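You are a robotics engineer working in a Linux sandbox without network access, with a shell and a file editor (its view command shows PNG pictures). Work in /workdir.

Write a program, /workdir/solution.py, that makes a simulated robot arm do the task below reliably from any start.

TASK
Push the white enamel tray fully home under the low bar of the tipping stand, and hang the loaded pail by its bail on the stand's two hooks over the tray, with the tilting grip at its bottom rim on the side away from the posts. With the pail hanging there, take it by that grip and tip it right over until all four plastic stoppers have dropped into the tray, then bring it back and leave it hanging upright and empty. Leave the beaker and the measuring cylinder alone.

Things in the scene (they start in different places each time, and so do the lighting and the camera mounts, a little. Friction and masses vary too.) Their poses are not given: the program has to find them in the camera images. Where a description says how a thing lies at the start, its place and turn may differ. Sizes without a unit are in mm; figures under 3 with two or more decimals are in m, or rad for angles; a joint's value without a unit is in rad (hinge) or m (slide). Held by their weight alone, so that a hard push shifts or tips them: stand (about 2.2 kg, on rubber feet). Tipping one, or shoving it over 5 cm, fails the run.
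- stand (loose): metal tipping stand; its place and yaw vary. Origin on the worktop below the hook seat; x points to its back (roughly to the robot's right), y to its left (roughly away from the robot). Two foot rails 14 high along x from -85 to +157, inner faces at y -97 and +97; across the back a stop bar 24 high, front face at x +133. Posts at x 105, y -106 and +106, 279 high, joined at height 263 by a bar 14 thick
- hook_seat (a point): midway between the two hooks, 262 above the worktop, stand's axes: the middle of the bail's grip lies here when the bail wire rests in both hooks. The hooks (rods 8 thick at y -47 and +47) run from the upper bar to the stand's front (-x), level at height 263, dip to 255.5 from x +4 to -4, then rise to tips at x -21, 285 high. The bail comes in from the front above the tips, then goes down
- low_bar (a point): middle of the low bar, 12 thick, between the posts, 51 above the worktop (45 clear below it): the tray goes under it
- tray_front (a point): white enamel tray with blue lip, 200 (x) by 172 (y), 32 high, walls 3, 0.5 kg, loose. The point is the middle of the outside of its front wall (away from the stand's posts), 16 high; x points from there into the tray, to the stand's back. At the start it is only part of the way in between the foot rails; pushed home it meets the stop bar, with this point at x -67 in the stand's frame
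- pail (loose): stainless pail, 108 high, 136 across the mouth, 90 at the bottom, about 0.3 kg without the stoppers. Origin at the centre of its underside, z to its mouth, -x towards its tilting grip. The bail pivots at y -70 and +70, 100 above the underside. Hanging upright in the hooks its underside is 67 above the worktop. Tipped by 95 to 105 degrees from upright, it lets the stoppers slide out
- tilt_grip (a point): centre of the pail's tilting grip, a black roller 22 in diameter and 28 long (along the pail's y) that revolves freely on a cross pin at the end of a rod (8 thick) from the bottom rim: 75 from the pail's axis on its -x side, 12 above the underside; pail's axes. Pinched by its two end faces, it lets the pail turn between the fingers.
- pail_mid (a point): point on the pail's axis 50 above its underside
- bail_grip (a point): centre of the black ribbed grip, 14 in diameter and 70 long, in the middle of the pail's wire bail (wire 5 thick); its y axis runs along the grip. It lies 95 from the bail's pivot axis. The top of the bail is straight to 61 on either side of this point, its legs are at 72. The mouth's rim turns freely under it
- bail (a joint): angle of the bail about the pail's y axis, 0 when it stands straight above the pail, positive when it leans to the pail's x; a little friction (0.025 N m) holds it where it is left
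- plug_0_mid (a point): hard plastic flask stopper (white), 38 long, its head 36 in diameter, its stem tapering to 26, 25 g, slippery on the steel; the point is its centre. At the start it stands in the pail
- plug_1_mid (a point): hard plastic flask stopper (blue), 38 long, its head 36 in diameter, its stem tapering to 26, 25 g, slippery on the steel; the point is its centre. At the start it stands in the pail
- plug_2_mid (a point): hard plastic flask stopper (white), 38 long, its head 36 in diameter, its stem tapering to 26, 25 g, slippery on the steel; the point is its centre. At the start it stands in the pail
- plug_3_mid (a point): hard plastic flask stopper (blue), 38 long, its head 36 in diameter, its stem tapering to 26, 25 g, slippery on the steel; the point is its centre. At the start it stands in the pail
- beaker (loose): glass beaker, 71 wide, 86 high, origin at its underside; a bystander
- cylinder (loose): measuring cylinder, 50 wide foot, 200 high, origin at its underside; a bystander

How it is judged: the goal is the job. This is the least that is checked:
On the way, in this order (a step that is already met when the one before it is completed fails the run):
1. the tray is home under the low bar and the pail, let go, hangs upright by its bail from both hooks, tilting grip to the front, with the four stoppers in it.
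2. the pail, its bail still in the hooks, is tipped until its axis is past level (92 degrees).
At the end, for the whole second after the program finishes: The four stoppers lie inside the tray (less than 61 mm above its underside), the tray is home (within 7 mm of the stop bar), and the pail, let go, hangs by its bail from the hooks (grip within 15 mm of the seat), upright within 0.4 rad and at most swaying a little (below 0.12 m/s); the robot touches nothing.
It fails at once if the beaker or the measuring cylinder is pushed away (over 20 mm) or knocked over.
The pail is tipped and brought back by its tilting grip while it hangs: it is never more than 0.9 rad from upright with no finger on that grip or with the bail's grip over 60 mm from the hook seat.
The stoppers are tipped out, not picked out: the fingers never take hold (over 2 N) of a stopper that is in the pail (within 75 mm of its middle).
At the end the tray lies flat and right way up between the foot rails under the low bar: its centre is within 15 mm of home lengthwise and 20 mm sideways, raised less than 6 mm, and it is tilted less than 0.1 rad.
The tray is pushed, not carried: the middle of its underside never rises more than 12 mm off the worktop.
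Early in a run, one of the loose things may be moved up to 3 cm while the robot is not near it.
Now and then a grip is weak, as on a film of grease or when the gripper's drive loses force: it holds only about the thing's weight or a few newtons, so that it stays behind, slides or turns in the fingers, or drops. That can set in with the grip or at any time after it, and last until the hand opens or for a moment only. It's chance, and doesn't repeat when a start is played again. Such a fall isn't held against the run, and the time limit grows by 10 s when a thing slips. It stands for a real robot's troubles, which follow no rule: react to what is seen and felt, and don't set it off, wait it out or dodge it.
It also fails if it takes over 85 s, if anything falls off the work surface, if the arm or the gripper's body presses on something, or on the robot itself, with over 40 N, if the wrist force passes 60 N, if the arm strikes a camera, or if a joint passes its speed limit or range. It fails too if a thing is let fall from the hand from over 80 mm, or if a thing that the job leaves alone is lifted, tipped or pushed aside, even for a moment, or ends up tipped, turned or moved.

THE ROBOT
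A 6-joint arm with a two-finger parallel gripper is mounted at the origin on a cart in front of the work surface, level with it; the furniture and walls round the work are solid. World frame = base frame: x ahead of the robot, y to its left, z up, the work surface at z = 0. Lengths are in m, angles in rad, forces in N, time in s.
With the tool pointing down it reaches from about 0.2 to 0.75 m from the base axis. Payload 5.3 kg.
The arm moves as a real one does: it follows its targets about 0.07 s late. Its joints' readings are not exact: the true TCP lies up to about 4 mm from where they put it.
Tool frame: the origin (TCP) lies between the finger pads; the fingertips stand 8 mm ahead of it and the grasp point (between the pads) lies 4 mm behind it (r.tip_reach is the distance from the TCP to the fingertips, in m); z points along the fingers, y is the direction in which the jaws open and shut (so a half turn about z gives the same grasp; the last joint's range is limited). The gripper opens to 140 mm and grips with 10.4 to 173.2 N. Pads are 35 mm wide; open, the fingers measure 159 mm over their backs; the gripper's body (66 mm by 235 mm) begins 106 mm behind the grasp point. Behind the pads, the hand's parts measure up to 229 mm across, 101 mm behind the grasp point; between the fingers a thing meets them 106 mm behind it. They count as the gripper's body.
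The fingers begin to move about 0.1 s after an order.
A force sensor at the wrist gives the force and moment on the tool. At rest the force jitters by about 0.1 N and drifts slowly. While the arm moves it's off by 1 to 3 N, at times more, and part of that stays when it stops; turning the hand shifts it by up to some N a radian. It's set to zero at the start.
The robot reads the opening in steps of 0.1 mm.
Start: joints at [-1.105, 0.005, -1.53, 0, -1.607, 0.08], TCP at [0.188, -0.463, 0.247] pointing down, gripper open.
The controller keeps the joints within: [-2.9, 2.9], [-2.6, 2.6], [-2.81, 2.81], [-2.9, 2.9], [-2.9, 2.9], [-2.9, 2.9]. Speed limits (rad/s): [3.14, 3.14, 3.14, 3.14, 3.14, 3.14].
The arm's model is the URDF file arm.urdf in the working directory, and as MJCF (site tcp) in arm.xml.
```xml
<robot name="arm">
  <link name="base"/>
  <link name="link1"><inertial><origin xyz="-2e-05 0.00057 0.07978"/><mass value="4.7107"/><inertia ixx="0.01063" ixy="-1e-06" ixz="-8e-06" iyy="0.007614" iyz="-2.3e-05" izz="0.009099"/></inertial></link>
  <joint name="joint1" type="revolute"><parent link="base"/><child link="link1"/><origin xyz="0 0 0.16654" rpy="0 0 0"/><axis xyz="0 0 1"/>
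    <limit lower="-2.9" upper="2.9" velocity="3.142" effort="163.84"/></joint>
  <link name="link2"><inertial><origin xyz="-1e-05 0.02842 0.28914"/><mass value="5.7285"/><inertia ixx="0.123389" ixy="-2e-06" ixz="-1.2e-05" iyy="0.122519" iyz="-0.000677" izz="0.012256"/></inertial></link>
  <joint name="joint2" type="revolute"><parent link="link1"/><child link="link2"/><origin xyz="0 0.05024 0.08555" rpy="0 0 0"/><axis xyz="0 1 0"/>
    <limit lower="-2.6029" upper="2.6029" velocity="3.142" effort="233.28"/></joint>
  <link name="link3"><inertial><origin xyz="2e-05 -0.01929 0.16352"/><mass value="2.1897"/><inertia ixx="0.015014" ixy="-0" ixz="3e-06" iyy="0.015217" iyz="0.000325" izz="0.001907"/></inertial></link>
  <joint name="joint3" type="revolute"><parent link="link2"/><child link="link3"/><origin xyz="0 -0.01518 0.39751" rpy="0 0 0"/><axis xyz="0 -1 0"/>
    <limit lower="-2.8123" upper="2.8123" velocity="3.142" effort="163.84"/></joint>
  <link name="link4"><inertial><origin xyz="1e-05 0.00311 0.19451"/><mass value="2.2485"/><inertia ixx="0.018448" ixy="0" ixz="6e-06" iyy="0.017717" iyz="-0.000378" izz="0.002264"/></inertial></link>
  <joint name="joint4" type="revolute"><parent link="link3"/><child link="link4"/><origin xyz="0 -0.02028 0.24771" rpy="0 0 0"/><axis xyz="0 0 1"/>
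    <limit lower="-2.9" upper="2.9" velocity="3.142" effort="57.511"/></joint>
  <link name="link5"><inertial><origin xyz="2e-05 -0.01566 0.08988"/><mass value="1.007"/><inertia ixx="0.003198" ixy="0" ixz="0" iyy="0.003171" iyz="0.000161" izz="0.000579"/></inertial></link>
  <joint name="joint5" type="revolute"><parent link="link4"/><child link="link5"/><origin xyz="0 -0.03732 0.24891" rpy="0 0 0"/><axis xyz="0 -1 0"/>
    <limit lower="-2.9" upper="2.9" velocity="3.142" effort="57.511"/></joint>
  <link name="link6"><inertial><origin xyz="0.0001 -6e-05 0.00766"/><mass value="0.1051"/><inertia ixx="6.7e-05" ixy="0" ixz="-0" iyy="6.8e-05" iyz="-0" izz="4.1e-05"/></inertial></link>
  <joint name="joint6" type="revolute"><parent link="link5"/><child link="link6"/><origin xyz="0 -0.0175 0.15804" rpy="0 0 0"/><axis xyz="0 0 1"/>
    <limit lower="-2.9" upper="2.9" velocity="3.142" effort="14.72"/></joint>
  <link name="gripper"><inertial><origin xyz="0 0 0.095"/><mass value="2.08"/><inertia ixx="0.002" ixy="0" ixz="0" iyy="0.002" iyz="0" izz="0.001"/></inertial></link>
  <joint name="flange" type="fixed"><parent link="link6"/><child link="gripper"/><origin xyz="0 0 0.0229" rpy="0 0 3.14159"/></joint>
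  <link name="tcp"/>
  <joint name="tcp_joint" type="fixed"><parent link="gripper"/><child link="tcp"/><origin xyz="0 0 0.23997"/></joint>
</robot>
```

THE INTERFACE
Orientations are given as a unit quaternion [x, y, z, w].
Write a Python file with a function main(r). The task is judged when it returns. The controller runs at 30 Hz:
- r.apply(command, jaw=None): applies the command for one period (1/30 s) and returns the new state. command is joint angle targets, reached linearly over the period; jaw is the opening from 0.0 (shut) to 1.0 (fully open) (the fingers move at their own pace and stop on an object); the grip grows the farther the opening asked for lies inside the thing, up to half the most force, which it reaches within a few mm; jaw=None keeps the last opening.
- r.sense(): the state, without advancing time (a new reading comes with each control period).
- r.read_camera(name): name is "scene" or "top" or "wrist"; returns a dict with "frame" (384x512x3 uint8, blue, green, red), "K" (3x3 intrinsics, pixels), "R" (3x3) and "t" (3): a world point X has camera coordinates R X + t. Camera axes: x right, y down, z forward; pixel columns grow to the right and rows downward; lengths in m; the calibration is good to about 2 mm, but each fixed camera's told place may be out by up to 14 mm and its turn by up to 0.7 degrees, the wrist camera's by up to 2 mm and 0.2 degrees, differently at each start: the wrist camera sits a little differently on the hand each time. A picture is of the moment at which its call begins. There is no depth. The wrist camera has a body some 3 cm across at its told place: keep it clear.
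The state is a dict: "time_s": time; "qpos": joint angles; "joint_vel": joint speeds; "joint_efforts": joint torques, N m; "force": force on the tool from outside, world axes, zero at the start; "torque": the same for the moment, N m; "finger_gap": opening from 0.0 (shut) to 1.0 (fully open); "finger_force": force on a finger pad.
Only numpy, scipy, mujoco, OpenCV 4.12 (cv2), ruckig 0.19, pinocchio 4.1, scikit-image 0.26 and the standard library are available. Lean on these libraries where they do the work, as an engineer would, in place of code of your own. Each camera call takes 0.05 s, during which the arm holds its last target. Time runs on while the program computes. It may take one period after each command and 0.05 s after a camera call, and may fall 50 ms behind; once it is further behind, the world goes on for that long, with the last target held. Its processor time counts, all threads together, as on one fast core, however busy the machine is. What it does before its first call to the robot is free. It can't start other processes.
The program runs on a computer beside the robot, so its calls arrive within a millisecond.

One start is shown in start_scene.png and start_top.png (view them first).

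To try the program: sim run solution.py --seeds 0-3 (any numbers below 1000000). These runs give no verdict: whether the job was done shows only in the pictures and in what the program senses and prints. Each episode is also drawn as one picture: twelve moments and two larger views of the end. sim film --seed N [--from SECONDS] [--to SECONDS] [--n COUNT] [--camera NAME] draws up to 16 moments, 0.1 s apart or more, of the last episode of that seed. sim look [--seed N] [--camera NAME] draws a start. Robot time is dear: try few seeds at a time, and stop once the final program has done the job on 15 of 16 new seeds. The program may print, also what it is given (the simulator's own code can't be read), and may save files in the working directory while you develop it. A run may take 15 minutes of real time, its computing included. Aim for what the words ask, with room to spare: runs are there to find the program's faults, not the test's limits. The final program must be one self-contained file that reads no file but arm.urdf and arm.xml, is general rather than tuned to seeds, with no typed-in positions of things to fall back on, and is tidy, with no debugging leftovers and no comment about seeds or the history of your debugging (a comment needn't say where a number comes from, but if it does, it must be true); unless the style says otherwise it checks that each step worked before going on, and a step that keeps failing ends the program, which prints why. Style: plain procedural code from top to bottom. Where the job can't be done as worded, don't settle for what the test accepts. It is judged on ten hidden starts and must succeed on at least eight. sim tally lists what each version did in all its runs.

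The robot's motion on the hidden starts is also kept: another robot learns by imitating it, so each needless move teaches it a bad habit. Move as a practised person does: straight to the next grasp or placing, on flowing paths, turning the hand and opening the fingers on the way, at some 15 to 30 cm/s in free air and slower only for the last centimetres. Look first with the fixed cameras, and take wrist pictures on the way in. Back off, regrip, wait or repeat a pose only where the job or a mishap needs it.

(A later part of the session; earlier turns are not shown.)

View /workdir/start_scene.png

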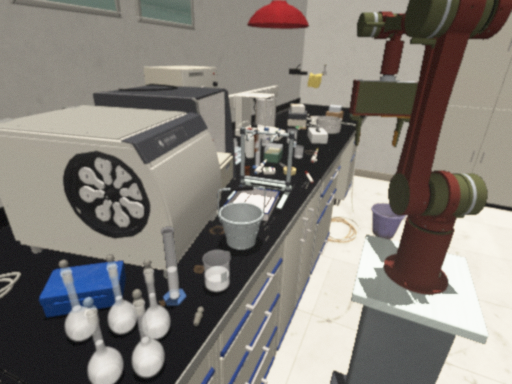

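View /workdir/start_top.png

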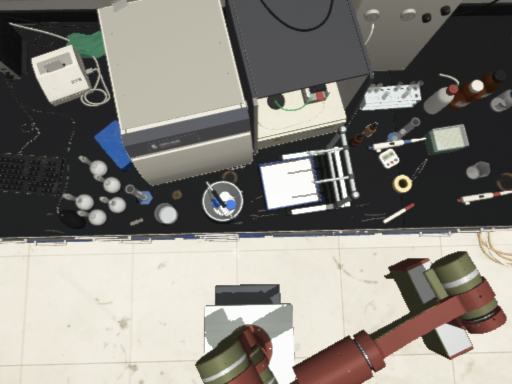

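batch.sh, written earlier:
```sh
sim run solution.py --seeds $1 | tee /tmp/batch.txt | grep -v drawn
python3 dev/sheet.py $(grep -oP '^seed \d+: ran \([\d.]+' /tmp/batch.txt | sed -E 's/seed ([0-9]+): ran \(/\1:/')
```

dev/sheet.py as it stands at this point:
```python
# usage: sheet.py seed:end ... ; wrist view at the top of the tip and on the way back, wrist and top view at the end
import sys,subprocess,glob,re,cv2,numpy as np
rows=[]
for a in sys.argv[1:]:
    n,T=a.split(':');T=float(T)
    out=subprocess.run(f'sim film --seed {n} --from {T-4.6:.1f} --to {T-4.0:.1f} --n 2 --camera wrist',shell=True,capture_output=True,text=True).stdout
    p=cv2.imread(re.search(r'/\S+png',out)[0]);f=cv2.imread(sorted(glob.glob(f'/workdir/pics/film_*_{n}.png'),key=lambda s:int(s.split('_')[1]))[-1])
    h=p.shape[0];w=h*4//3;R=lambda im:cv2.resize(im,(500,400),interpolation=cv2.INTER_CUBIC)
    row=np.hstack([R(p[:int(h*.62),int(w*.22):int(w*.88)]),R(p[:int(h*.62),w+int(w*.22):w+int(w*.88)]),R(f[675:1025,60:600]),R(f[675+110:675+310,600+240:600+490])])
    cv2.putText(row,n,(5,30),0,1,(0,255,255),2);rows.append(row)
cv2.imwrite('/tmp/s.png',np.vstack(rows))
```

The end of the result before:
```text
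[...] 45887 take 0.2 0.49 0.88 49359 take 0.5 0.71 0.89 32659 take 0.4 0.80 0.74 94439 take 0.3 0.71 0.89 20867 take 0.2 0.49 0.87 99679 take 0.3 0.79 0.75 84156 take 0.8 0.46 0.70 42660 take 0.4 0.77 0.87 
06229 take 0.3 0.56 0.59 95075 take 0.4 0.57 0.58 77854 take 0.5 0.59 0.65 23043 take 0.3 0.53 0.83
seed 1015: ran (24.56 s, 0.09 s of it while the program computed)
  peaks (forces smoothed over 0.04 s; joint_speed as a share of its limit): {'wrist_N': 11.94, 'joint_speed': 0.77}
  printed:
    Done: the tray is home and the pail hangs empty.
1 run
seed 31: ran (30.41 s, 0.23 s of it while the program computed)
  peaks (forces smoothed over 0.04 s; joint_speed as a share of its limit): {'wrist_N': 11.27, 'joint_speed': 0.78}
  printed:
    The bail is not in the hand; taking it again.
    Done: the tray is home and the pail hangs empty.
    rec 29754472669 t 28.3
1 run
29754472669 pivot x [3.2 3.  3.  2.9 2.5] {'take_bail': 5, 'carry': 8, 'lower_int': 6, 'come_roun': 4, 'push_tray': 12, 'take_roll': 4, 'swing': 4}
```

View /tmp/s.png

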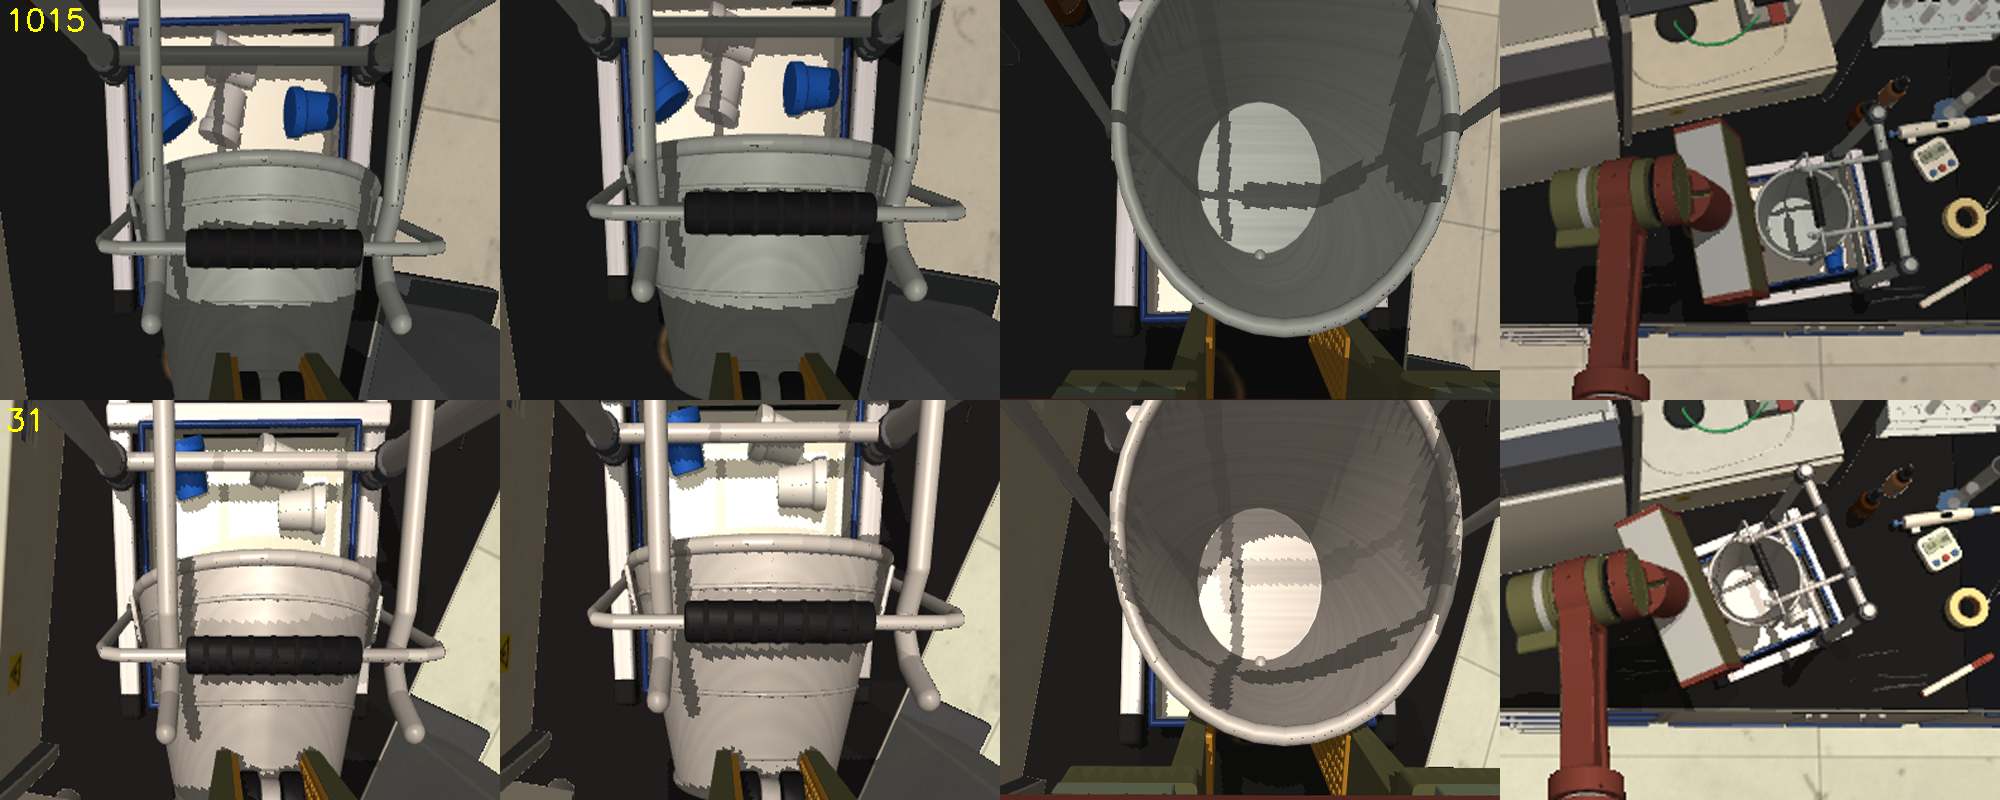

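```bash
cd /workdir && sed -n '44,66p' solution.py; sed -n '/^def room_in_front/,/^def fit_hanging_pail/p' solution.py; sed -n '/^def push_tray/,/^def roller_grasp/p;/^def main/,$p' solution.py; grep -n -i -e dbg -e seed solution.py; python3 - <<'E'
import ast,re
s=open('/workdir/solution.py').read();t=ast.parse(s)
names=[n.name for n in t.body if isinstance(n,ast.FunctionDef)]+[x.id for n in t.body if isinstance(n,ast.Assign) for x in ast.walk(n) if isinstance(x,ast.Name) and isinstance(x.ctx,ast.Store)]+[a.asname or a.name for n in t.body if isinstance(n,(ast.Import,ast.ImportFrom)) for a in n.names]
print('unused',[n for n in names if len(re.findall(r'\b%s\b'%n,s))<2],len(s.splitlines()))
E
python3 - <<'E'
s=open('/workdir/dev/sheet.py').read()
s=s.replace("    h=p.shape[0]","""    o2=subprocess.run(f'sim film --seed {n} --from {T-4.6:.1f} --to {T-4.5:.1f} --n 1 --camera scene',shell=True,capture_output=True,text=True).stdout
    q=cv2.imread(re.search(r'/\\S+png',o2)[0]);H=q.shape[0];W=H*4//3
    h=p.shape[0]""").replace("R(p[:int(h*.62),w+int(w*.22):w+int(w*.88)])","R(q[int(H*.42):int(H*.62),int(W*.44):int(W*.63)])")
open('/workdir/dev/sheet.py','w').write(s)
E
```

```text

# The way of doing it
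FAST, BRISK, STEADY, SLOW, CREEP = 0.30, 0.18, 0.11, 0.06, 0.013      # m/s
TURN_SPEED = 1.4            # rad/s
BAIL_DEPTH = 0.005          # the bail lies this far behind the grasp point
BEFORE_HOOKS_X, OVER_HOOKS_Z = -0.075, 0.315
FRONT_PITCH = -0.33         # in front of the pail the hand leans back from it ...
FRONT_ROLL = 0.5            # ... and towards the robot, to keep its wide body off the machines
PUSH_ROLL = 0.38
WATCH_AT = (-0.16, 0.24)    # x and z, in the stand's axes, from which the wrist camera sees pail, roller and tray
PUSH_OPENING, ROLLER_OPENING = 0.018, 0.058
PUSH_Z = 0.027
PUSH_REACH = 0.017          # from the grasp point to the edge of the fingertips that pushes the tray
ROLLER_X, ROLLER_Z = -0.098, 0.075      # the grasp point, in the stand's axes, as the fingers' edges reach the roller
AMPLE_ROOM, CRAMPED_ROOM = 0.205, 0.17  # between these the hand changes over to a steeper posture at the roller
LEAST_ROOM, STAND_SLIDE = 0.138, 0.022  # with less room no posture fits, and the stand is slid back by this much
POUR_START, POUR_END = np.radians(90), np.radians(109)
TRIES = 4


class Failure(Exception):
    """A step that cannot be made to work."""

def room_in_front(top, stand):
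    """How far in front of the hooks the worktop is clear of machines, where the far end of the hand will be."""
    ahead = np.arange(0.11, 0.26, 0.0025)
    patch = np.array([[to_world(stand, -x, y, 0.05) for x in ahead] for y in np.linspace(0.07, 0.13, 8)])
    grey = sample(top.grey, project(top, patch)[0])
    blocked = median_filter(grey[-1], 13) > np.percentile(grey, 15) + 0.22
    return ahead[blocked].min(initial=ahead[-1])


def fit_tray(view, tray, reach):
    """The tray between the rails, within `reach` of a rough pose along its length."""
    def laid(poses):
        """These poses are given in the rough one's axes."""
        return np.c_[tray[:3] + Rotation.from_euler("z", tray[3]).apply(poses[:, :3]), tray[3] + poses[:, 3]]

    def model(poses):
        return tray_model(laid(poses))

    pose = search(view, view.blue, model, np.zeros(4), {0: (reach, 0.002), 1: (0.01, 0.002), 3: (0.03, 0.015)})
    pose, shown = refine(view, view.blue, model, pose, [0.003, 0.003, 0, 0.02])
    if shown < 0.3:
        raise Failure("the wrist camera does not show the tray")
    return laid(pose[None])[0]


def fit_pail(view, pail):
    """The standing pail near a rough pose."""
    pail = search(view, view.grey, pail_model, pail, around(0.036, 0.003))
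    pail, _ = refine(view, view.grey, rim_model, pail, [0.01, 0.01, 0.002, 0, 0, 0])
    pail = search(view, view.grey, bail_model, pail, {3: (0.3, 0.05), 4: (0.3, 0.03)})
    return refine(view, view.grey, pail_model, pail, [0.005, 0.005, 0.002, 0.1, 0.1, 0])


def fit_dropped_pail(view, pail):
    """The pail somewhere under the hand: on the worktop, or leaning on the tray's wall."""
    pail = search(view, view.grey, rim_model, pail, around(0.12))
    pail = search(view, view.grey, rim_model, pail - np.r_[0.012 * DOWN, 0, 0, 0],
                  {**around(0.012, 0.002), 2: (0.012, 0.006), 5: (0.4, 0.1)})
    pail, _ = refine(view, view.grey, rim_model, pail, [0.01, 0.01, 0.005, 0, 0, 0.1])
    pail = search(view, view.grey, bail_model, pail[[0, 1, 2, 3, 5, 5]], {3: (0.4, 0.05), 4: (0.42, 0.03)})
    return refine(view, view.grey, pail_model, pail, [0.005, 0.005, 0.005, 0.1, 0.1, 0.1])


def fit_hanging_pail(view, stand):
def push_tray(arm, stand, tray, slide):
    """Push the tray until the stop bar is felt where it should be, then on by `slide`, taking the stand with it.

    Two fingertips steer it, keeping its back on the middle line so that its corners pass the posts.
    """
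    x, y, _ = to_local(stand, tray)
    aside = np.clip(y + TRAY_LENGTH * (tray[3] - stand[3]), -0.006, 0.006)
    home = TRAY_HOME - PUSH_REACH
    inwards, leftwards = to_world(stand, 1) - stand[:3], to_world(stand, 0, 1) - stand[:3]

    def pushing(short):
        return in_front(stand, home - short, PUSH_Z, PUSH_ROLL, aside)

    arm.opening = PUSH_OPENING
    head_for(arm, in_front(stand, x - PUSH_REACH - 0.016, PUSH_Z, FRONT_ROLL, y + aside, -y / TRAY_LENGTH), FAST)
    run(arm, lead=0.15)
    for attempt in range(TRIES):
        caught = feel_for(arm, pushing(0.006), STEADY, inwards, 13.0, lead=0.1)
        stopped = caught or feel_for(arm, pushing(-0.012), CREEP, inwards, 3.5)
        short = home - to_local(stand, arm.hand)[0]
        # This near home the corners are past the posts, so a stop that a second push confirms is the stop bar.
        if stopped and short < (0.015 if attempt else 0.005):
            if slide:
                print("A machine is in the hand's way; sliding the stand back a little.")
                head_for(arm, pushing(-slide), SLOW / 2)
                run(arm)
            # Clear of the wall before rising, or the fingers would drag the tray up with them.
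            head_for(arm, pushing(0.012 - slide), STEADY, ramp=0.15)
            run(arm, lead=0.1)
            return
        print("The tray has not met the stop bar; pushing again on the side that drags.")
        aside = -np.copysign(0.03, arm.state["force"] @ leftwards)
        head_for(arm, arm.goal - np.r_[0.012 * inwards, 0, 0, 0], STEADY, ramp=0.15)
        run(arm, lead=0.1)
        head_for(arm, pushing(short + 0.012), STEADY)
        run(arm, lead=0.1)
    raise Failure("the tray does not go home")


def roller_grasp(pail, tilt, cramped):
def main(r):
    arm = connect(r)
    try:
        top, rough_stand, rough_tray, rough_pail = survey(arm)
        room = room_in_front(top, rough_stand)
        cramped = np.interp(room, [CRAMPED_ROOM, AMPLE_ROOM], [1, 0])
        slide = STAND_SLIDE if room < LEAST_ROOM else 0.0
        pail = approach_pail(arm, rough_pail, stem_vote(top, rough_pail))
        top_camera_error = np.r_[(pail - rough_pail)[:2], 0, 0]
        stand, view = hang_pail(arm, rough_stand + top_camera_error, pail, cramped)
        tray = fit_tray(view, moved_with(rough_tray, rough_stand, stand), reach=0.036)
        pail, tray_from_front = come_round(arm, stand, tray)
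        # The joints' errors change as the hand turns; the tray, seen both times, shows by how much.
        push_tray(arm, moved_with(stand, tray, tray_from_front), tray_from_front, slide)
        stand[:3], pail[:3] = to_world(stand, slide), to_world(pail, slide)
        empty_pail(arm, stand, pail, cramped)
        print("Done: the tray is home and the pail hangs empty.")
    except Failure as failure:
        print("Stopped:", failure)
unused ['main'] 897
```

```bash
cd /workdir && cat dev/batch.sh && md5sum solution.py && bash dev/batch.sh 2000-2003
```

```text
sim run solution.py --seeds $1 | tee /tmp/batch.txt | grep -v drawn
python3 dev/sheet.py $(grep -oP '^seed \d+: ran \([\d.]+' /tmp/batch.txt | sed -E 's/seed ([0-9]+): ran \(/\1:/')
b222c84914bb38b832122713a723caa5  solution.py
seed 2000: ran (23.97 s, 0.17 s of it while the program computed)
  peaks (forces smoothed over 0.04 s; joint_speed as a share of its limit): {'wrist_N': 9.04, 'joint_speed': 0.78}
  printed:
    Done: the tray is home and the pail hangs empty.
seed 2001: ran (26.43 s, 0.17 s of it while the program computed)
  peaks (forces smoothed over 0.04 s; joint_speed as a share of its limit): {'wrist_N': 8.69, 'joint_speed': 0.42}
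  printed:
    Done: the tray is home and the pail hangs empty.
seed 2002: ran (23.57 s, 0.17 s of it while the program computed)
  peaks (forces smoothed over 0.04 s; joint_speed as a share of its limit): {'wrist_N': 13.06, 'joint_speed': 0.77}
  printed:
    Done: the tray is home and the pail hangs empty.
seed 2003: ran (24.32 s, 0.18 s of it while the program computed)
  peaks (forces smoothed over 0.04 s; joint_speed as a share of its limit): {'wrist_N': 9.14, 'joint_speed': 0.76}
  printed:
    Done: the tray is home and the pail hangs empty.
4 run
```

View /tmp/s.png

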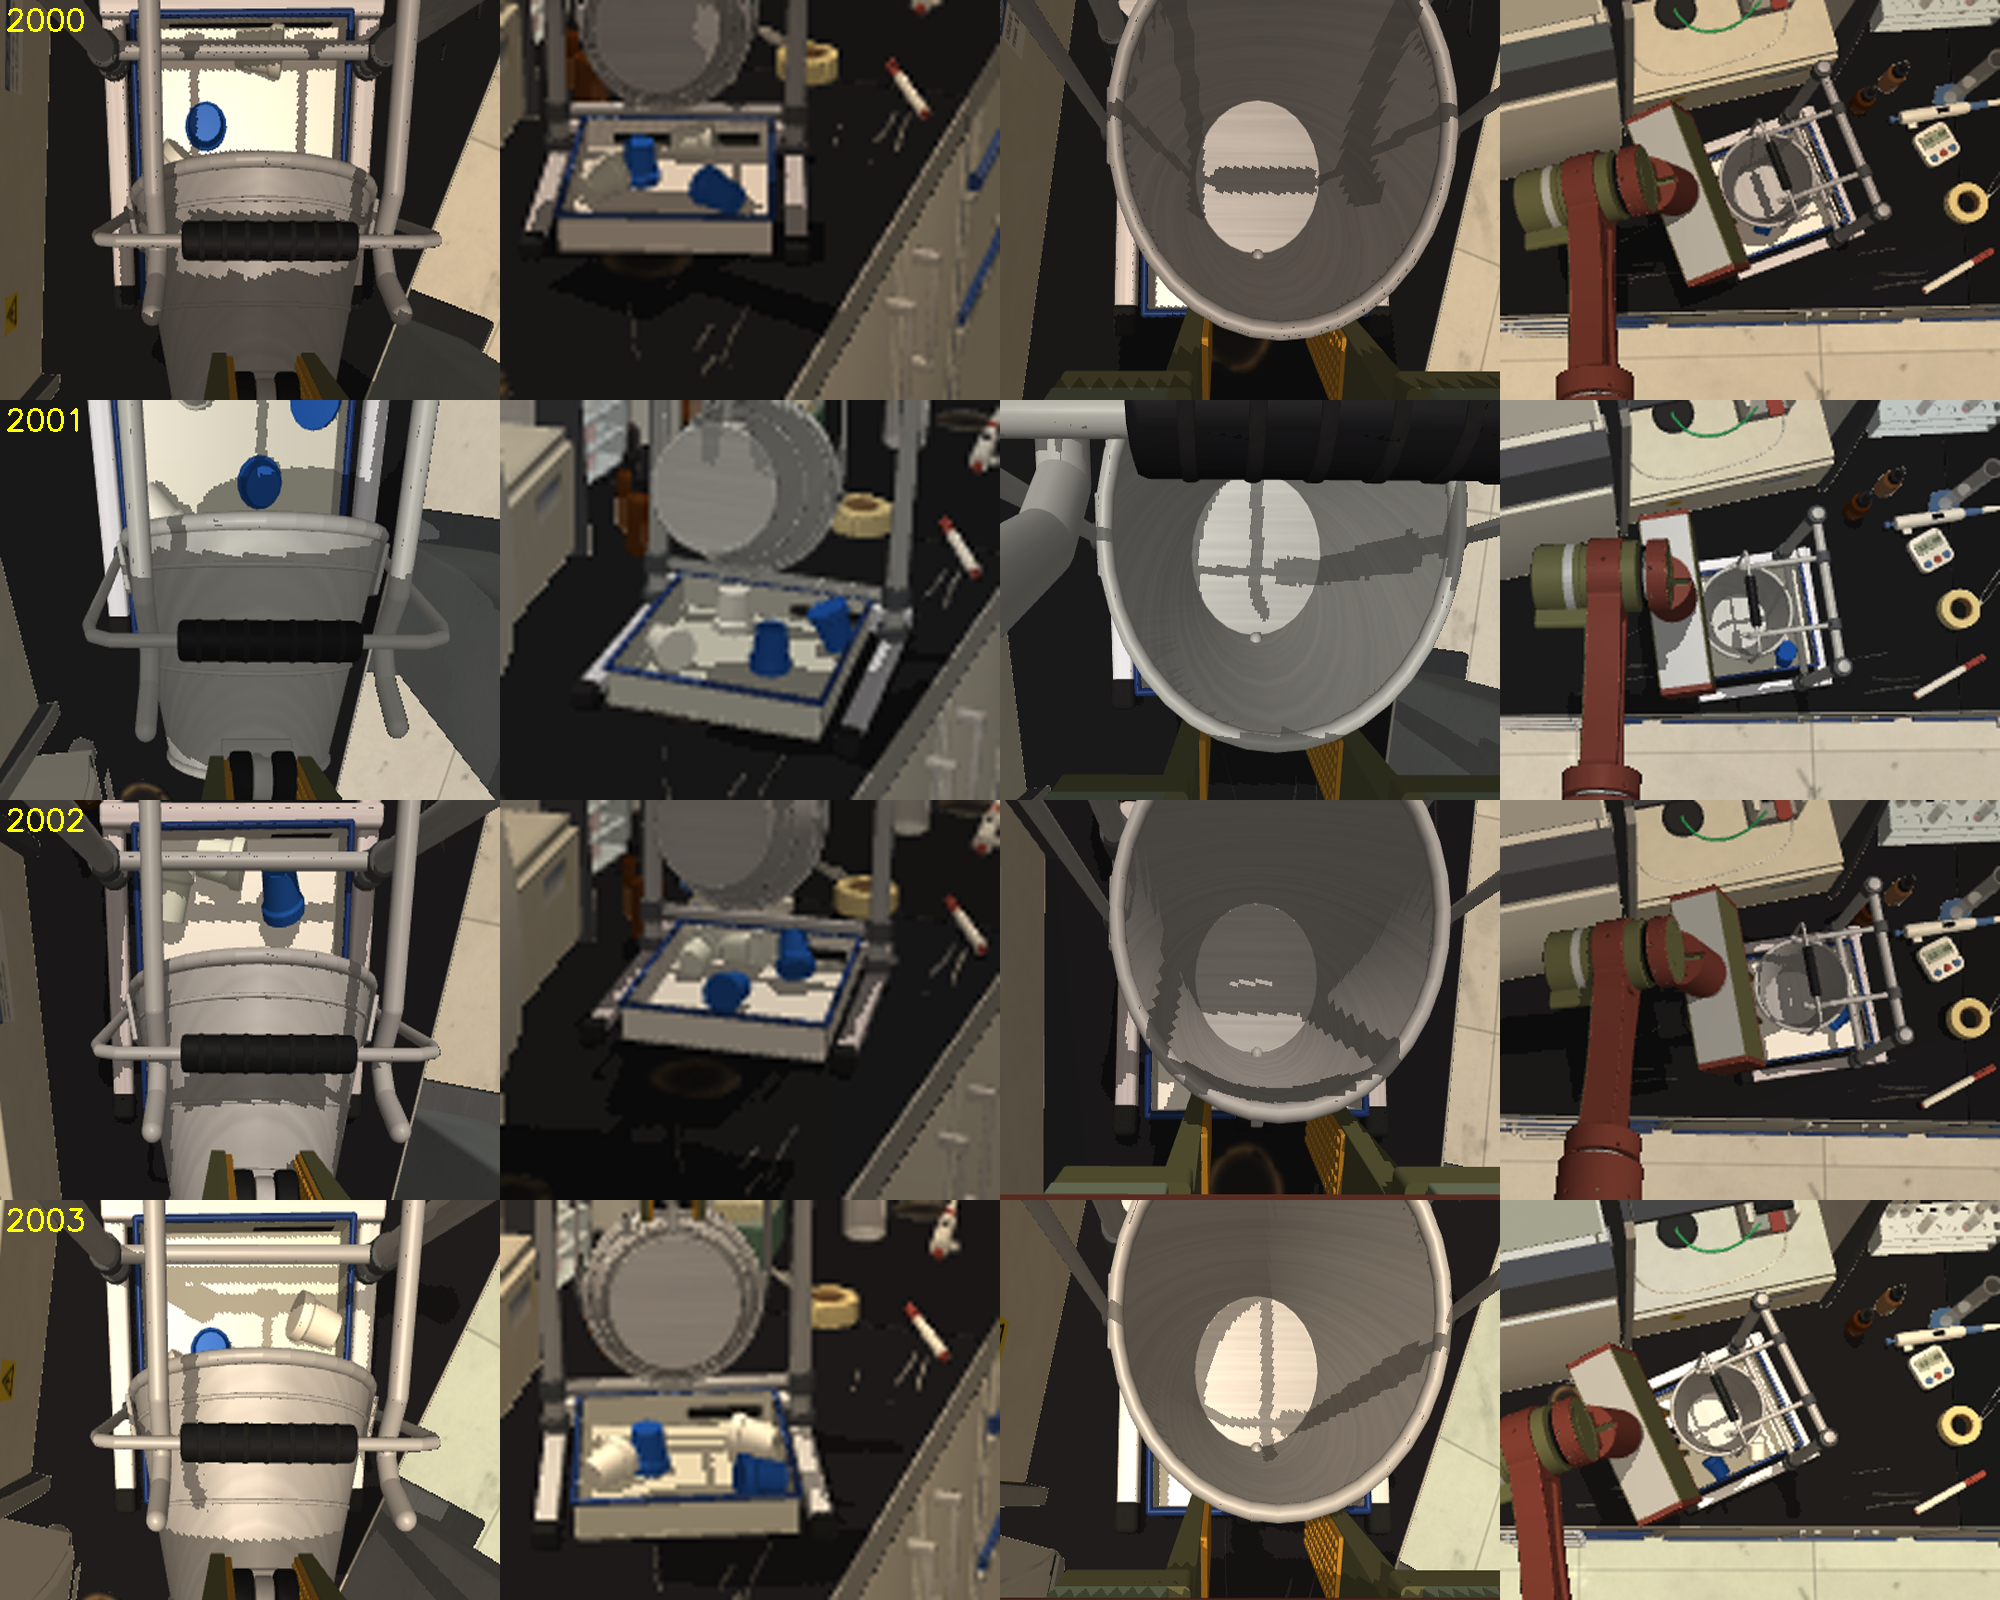

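```bash
cd /workdir && bash dev/batch.sh 2004-2007
```

View /tmp/s.png

```text
seed 2004: ran (24.76 s, 0.16 s of it while the program computed)
  peaks (forces smoothed over 0.04 s; joint_speed as a share of its limit): {'wrist_N': 10.63, 'joint_speed': 0.74}
  printed:
    Done: the tray is home and the pail hangs empty.
seed 2005: ran (25.37 s, 0.2 s of it while the program computed)
  peaks (forces smoothed over 0.04 s; joint_speed as a share of its limit): {'wrist_N': 9.54, 'joint_speed': 0.76}
  printed:
    Done: the tray is home and the pail hangs empty.
seed 2006: ran (25.92 s, 0.16 s of it while the program computed)
  peaks (forces smoothed over 0.04 s; joint_speed as a share of its limit): {'wrist_N': 10.0, 'joint_speed': 0.78}
  printed:
    Done: the tray is home and the pail hangs empty.
seed 2007: ran (24.79 s, 0.19 s of it while the program computed)
  peaks (forces smoothed over 0.04 s; joint_speed as a share of its limit): {'wrist_N': 9.58, 'joint_speed': 0.75}
  printed:
    Done: the tray is home and the pail hangs empty.
4 run
```

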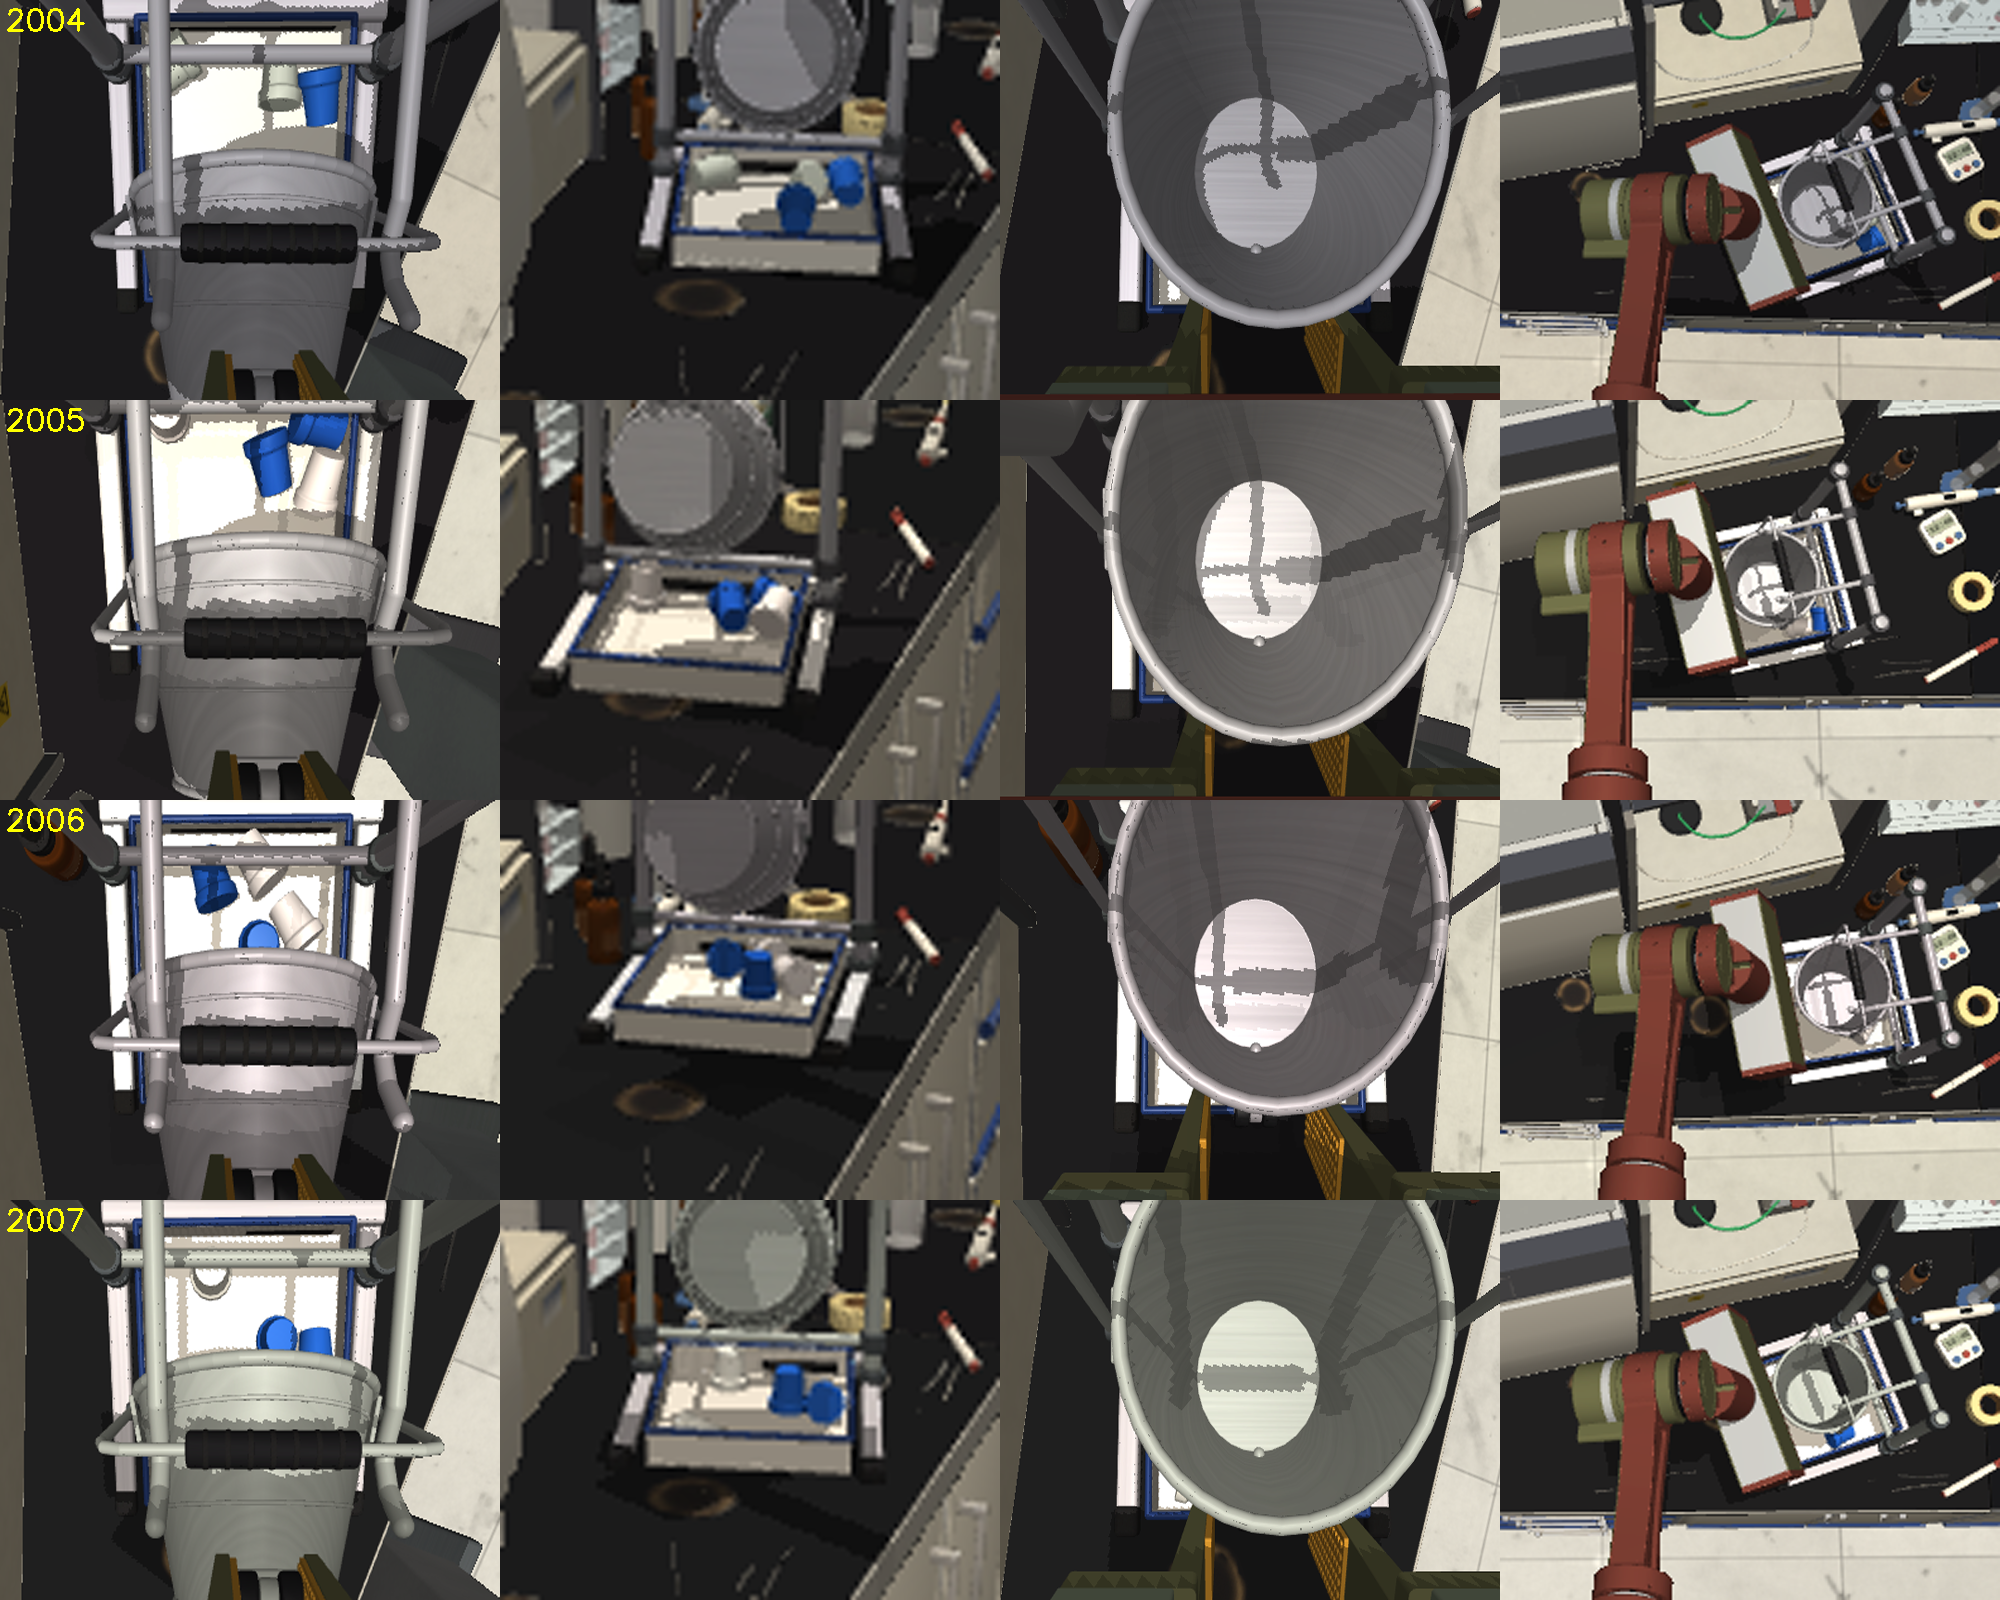

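```bash
cd /workdir && python3 -c "
import cv2
a=cv2.imread('/tmp/s.png');cv2.imwrite('/tmp/c2007.png',cv2.resize(a[1420:1560,1100:1300],None,fx=4,fy=4,interpolation=cv2.INTER_CUBIC))" && bash dev/batch.sh 2008-2011
```

View /tmp/s.png

View /tmp/c2007.png

```text
seed 2008: ran (35.89 s, 0.14 s of it while the program computed)
  peaks (forces smoothed over 0.04 s; joint_speed as a share of its limit): {'wrist_N': 7.21, 'joint_speed': 0.79}
  printed:
    The pail is swinging; steadying it.
    The pail is swinging; steadying it.
    The pail is swinging; steadying it.
    The pail is swinging; steadying it.
    Stopped: the pail does not hang still in the hooks with its tilting grip to the front
seed 2009: ran (26.01 s, 0.21 s of it while the program computed)
  peaks (forces smoothed over 0.04 s; joint_speed as a share of its limit): {'wrist_N': 8.99, 'joint_speed': 0.4}
  printed:
    Done: the tray is home and the pail hangs empty.
seed 2010: ran (24.74 s, 0.21 s of it while the program computed)
  peaks (forces smoothed over 0.04 s; joint_speed as a share of its limit): {'wrist_N': 13.04, 'joint_speed': 0.76}
  printed:
    Stopped: a stopper has bounced out of the tray
seed 2011: ran (26.42 s, 0.12 s of it while the program computed)
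  peaks (forces smoothed over 0.04 s; joint_speed as a share of its limit): {'wrist_N': 24.88, 'joint_speed': 0.76}
  printed:
    A machine is in the hand's way; sliding the stand back a little.
    Done: the tray is home and the pail hangs empty.
4 run
```

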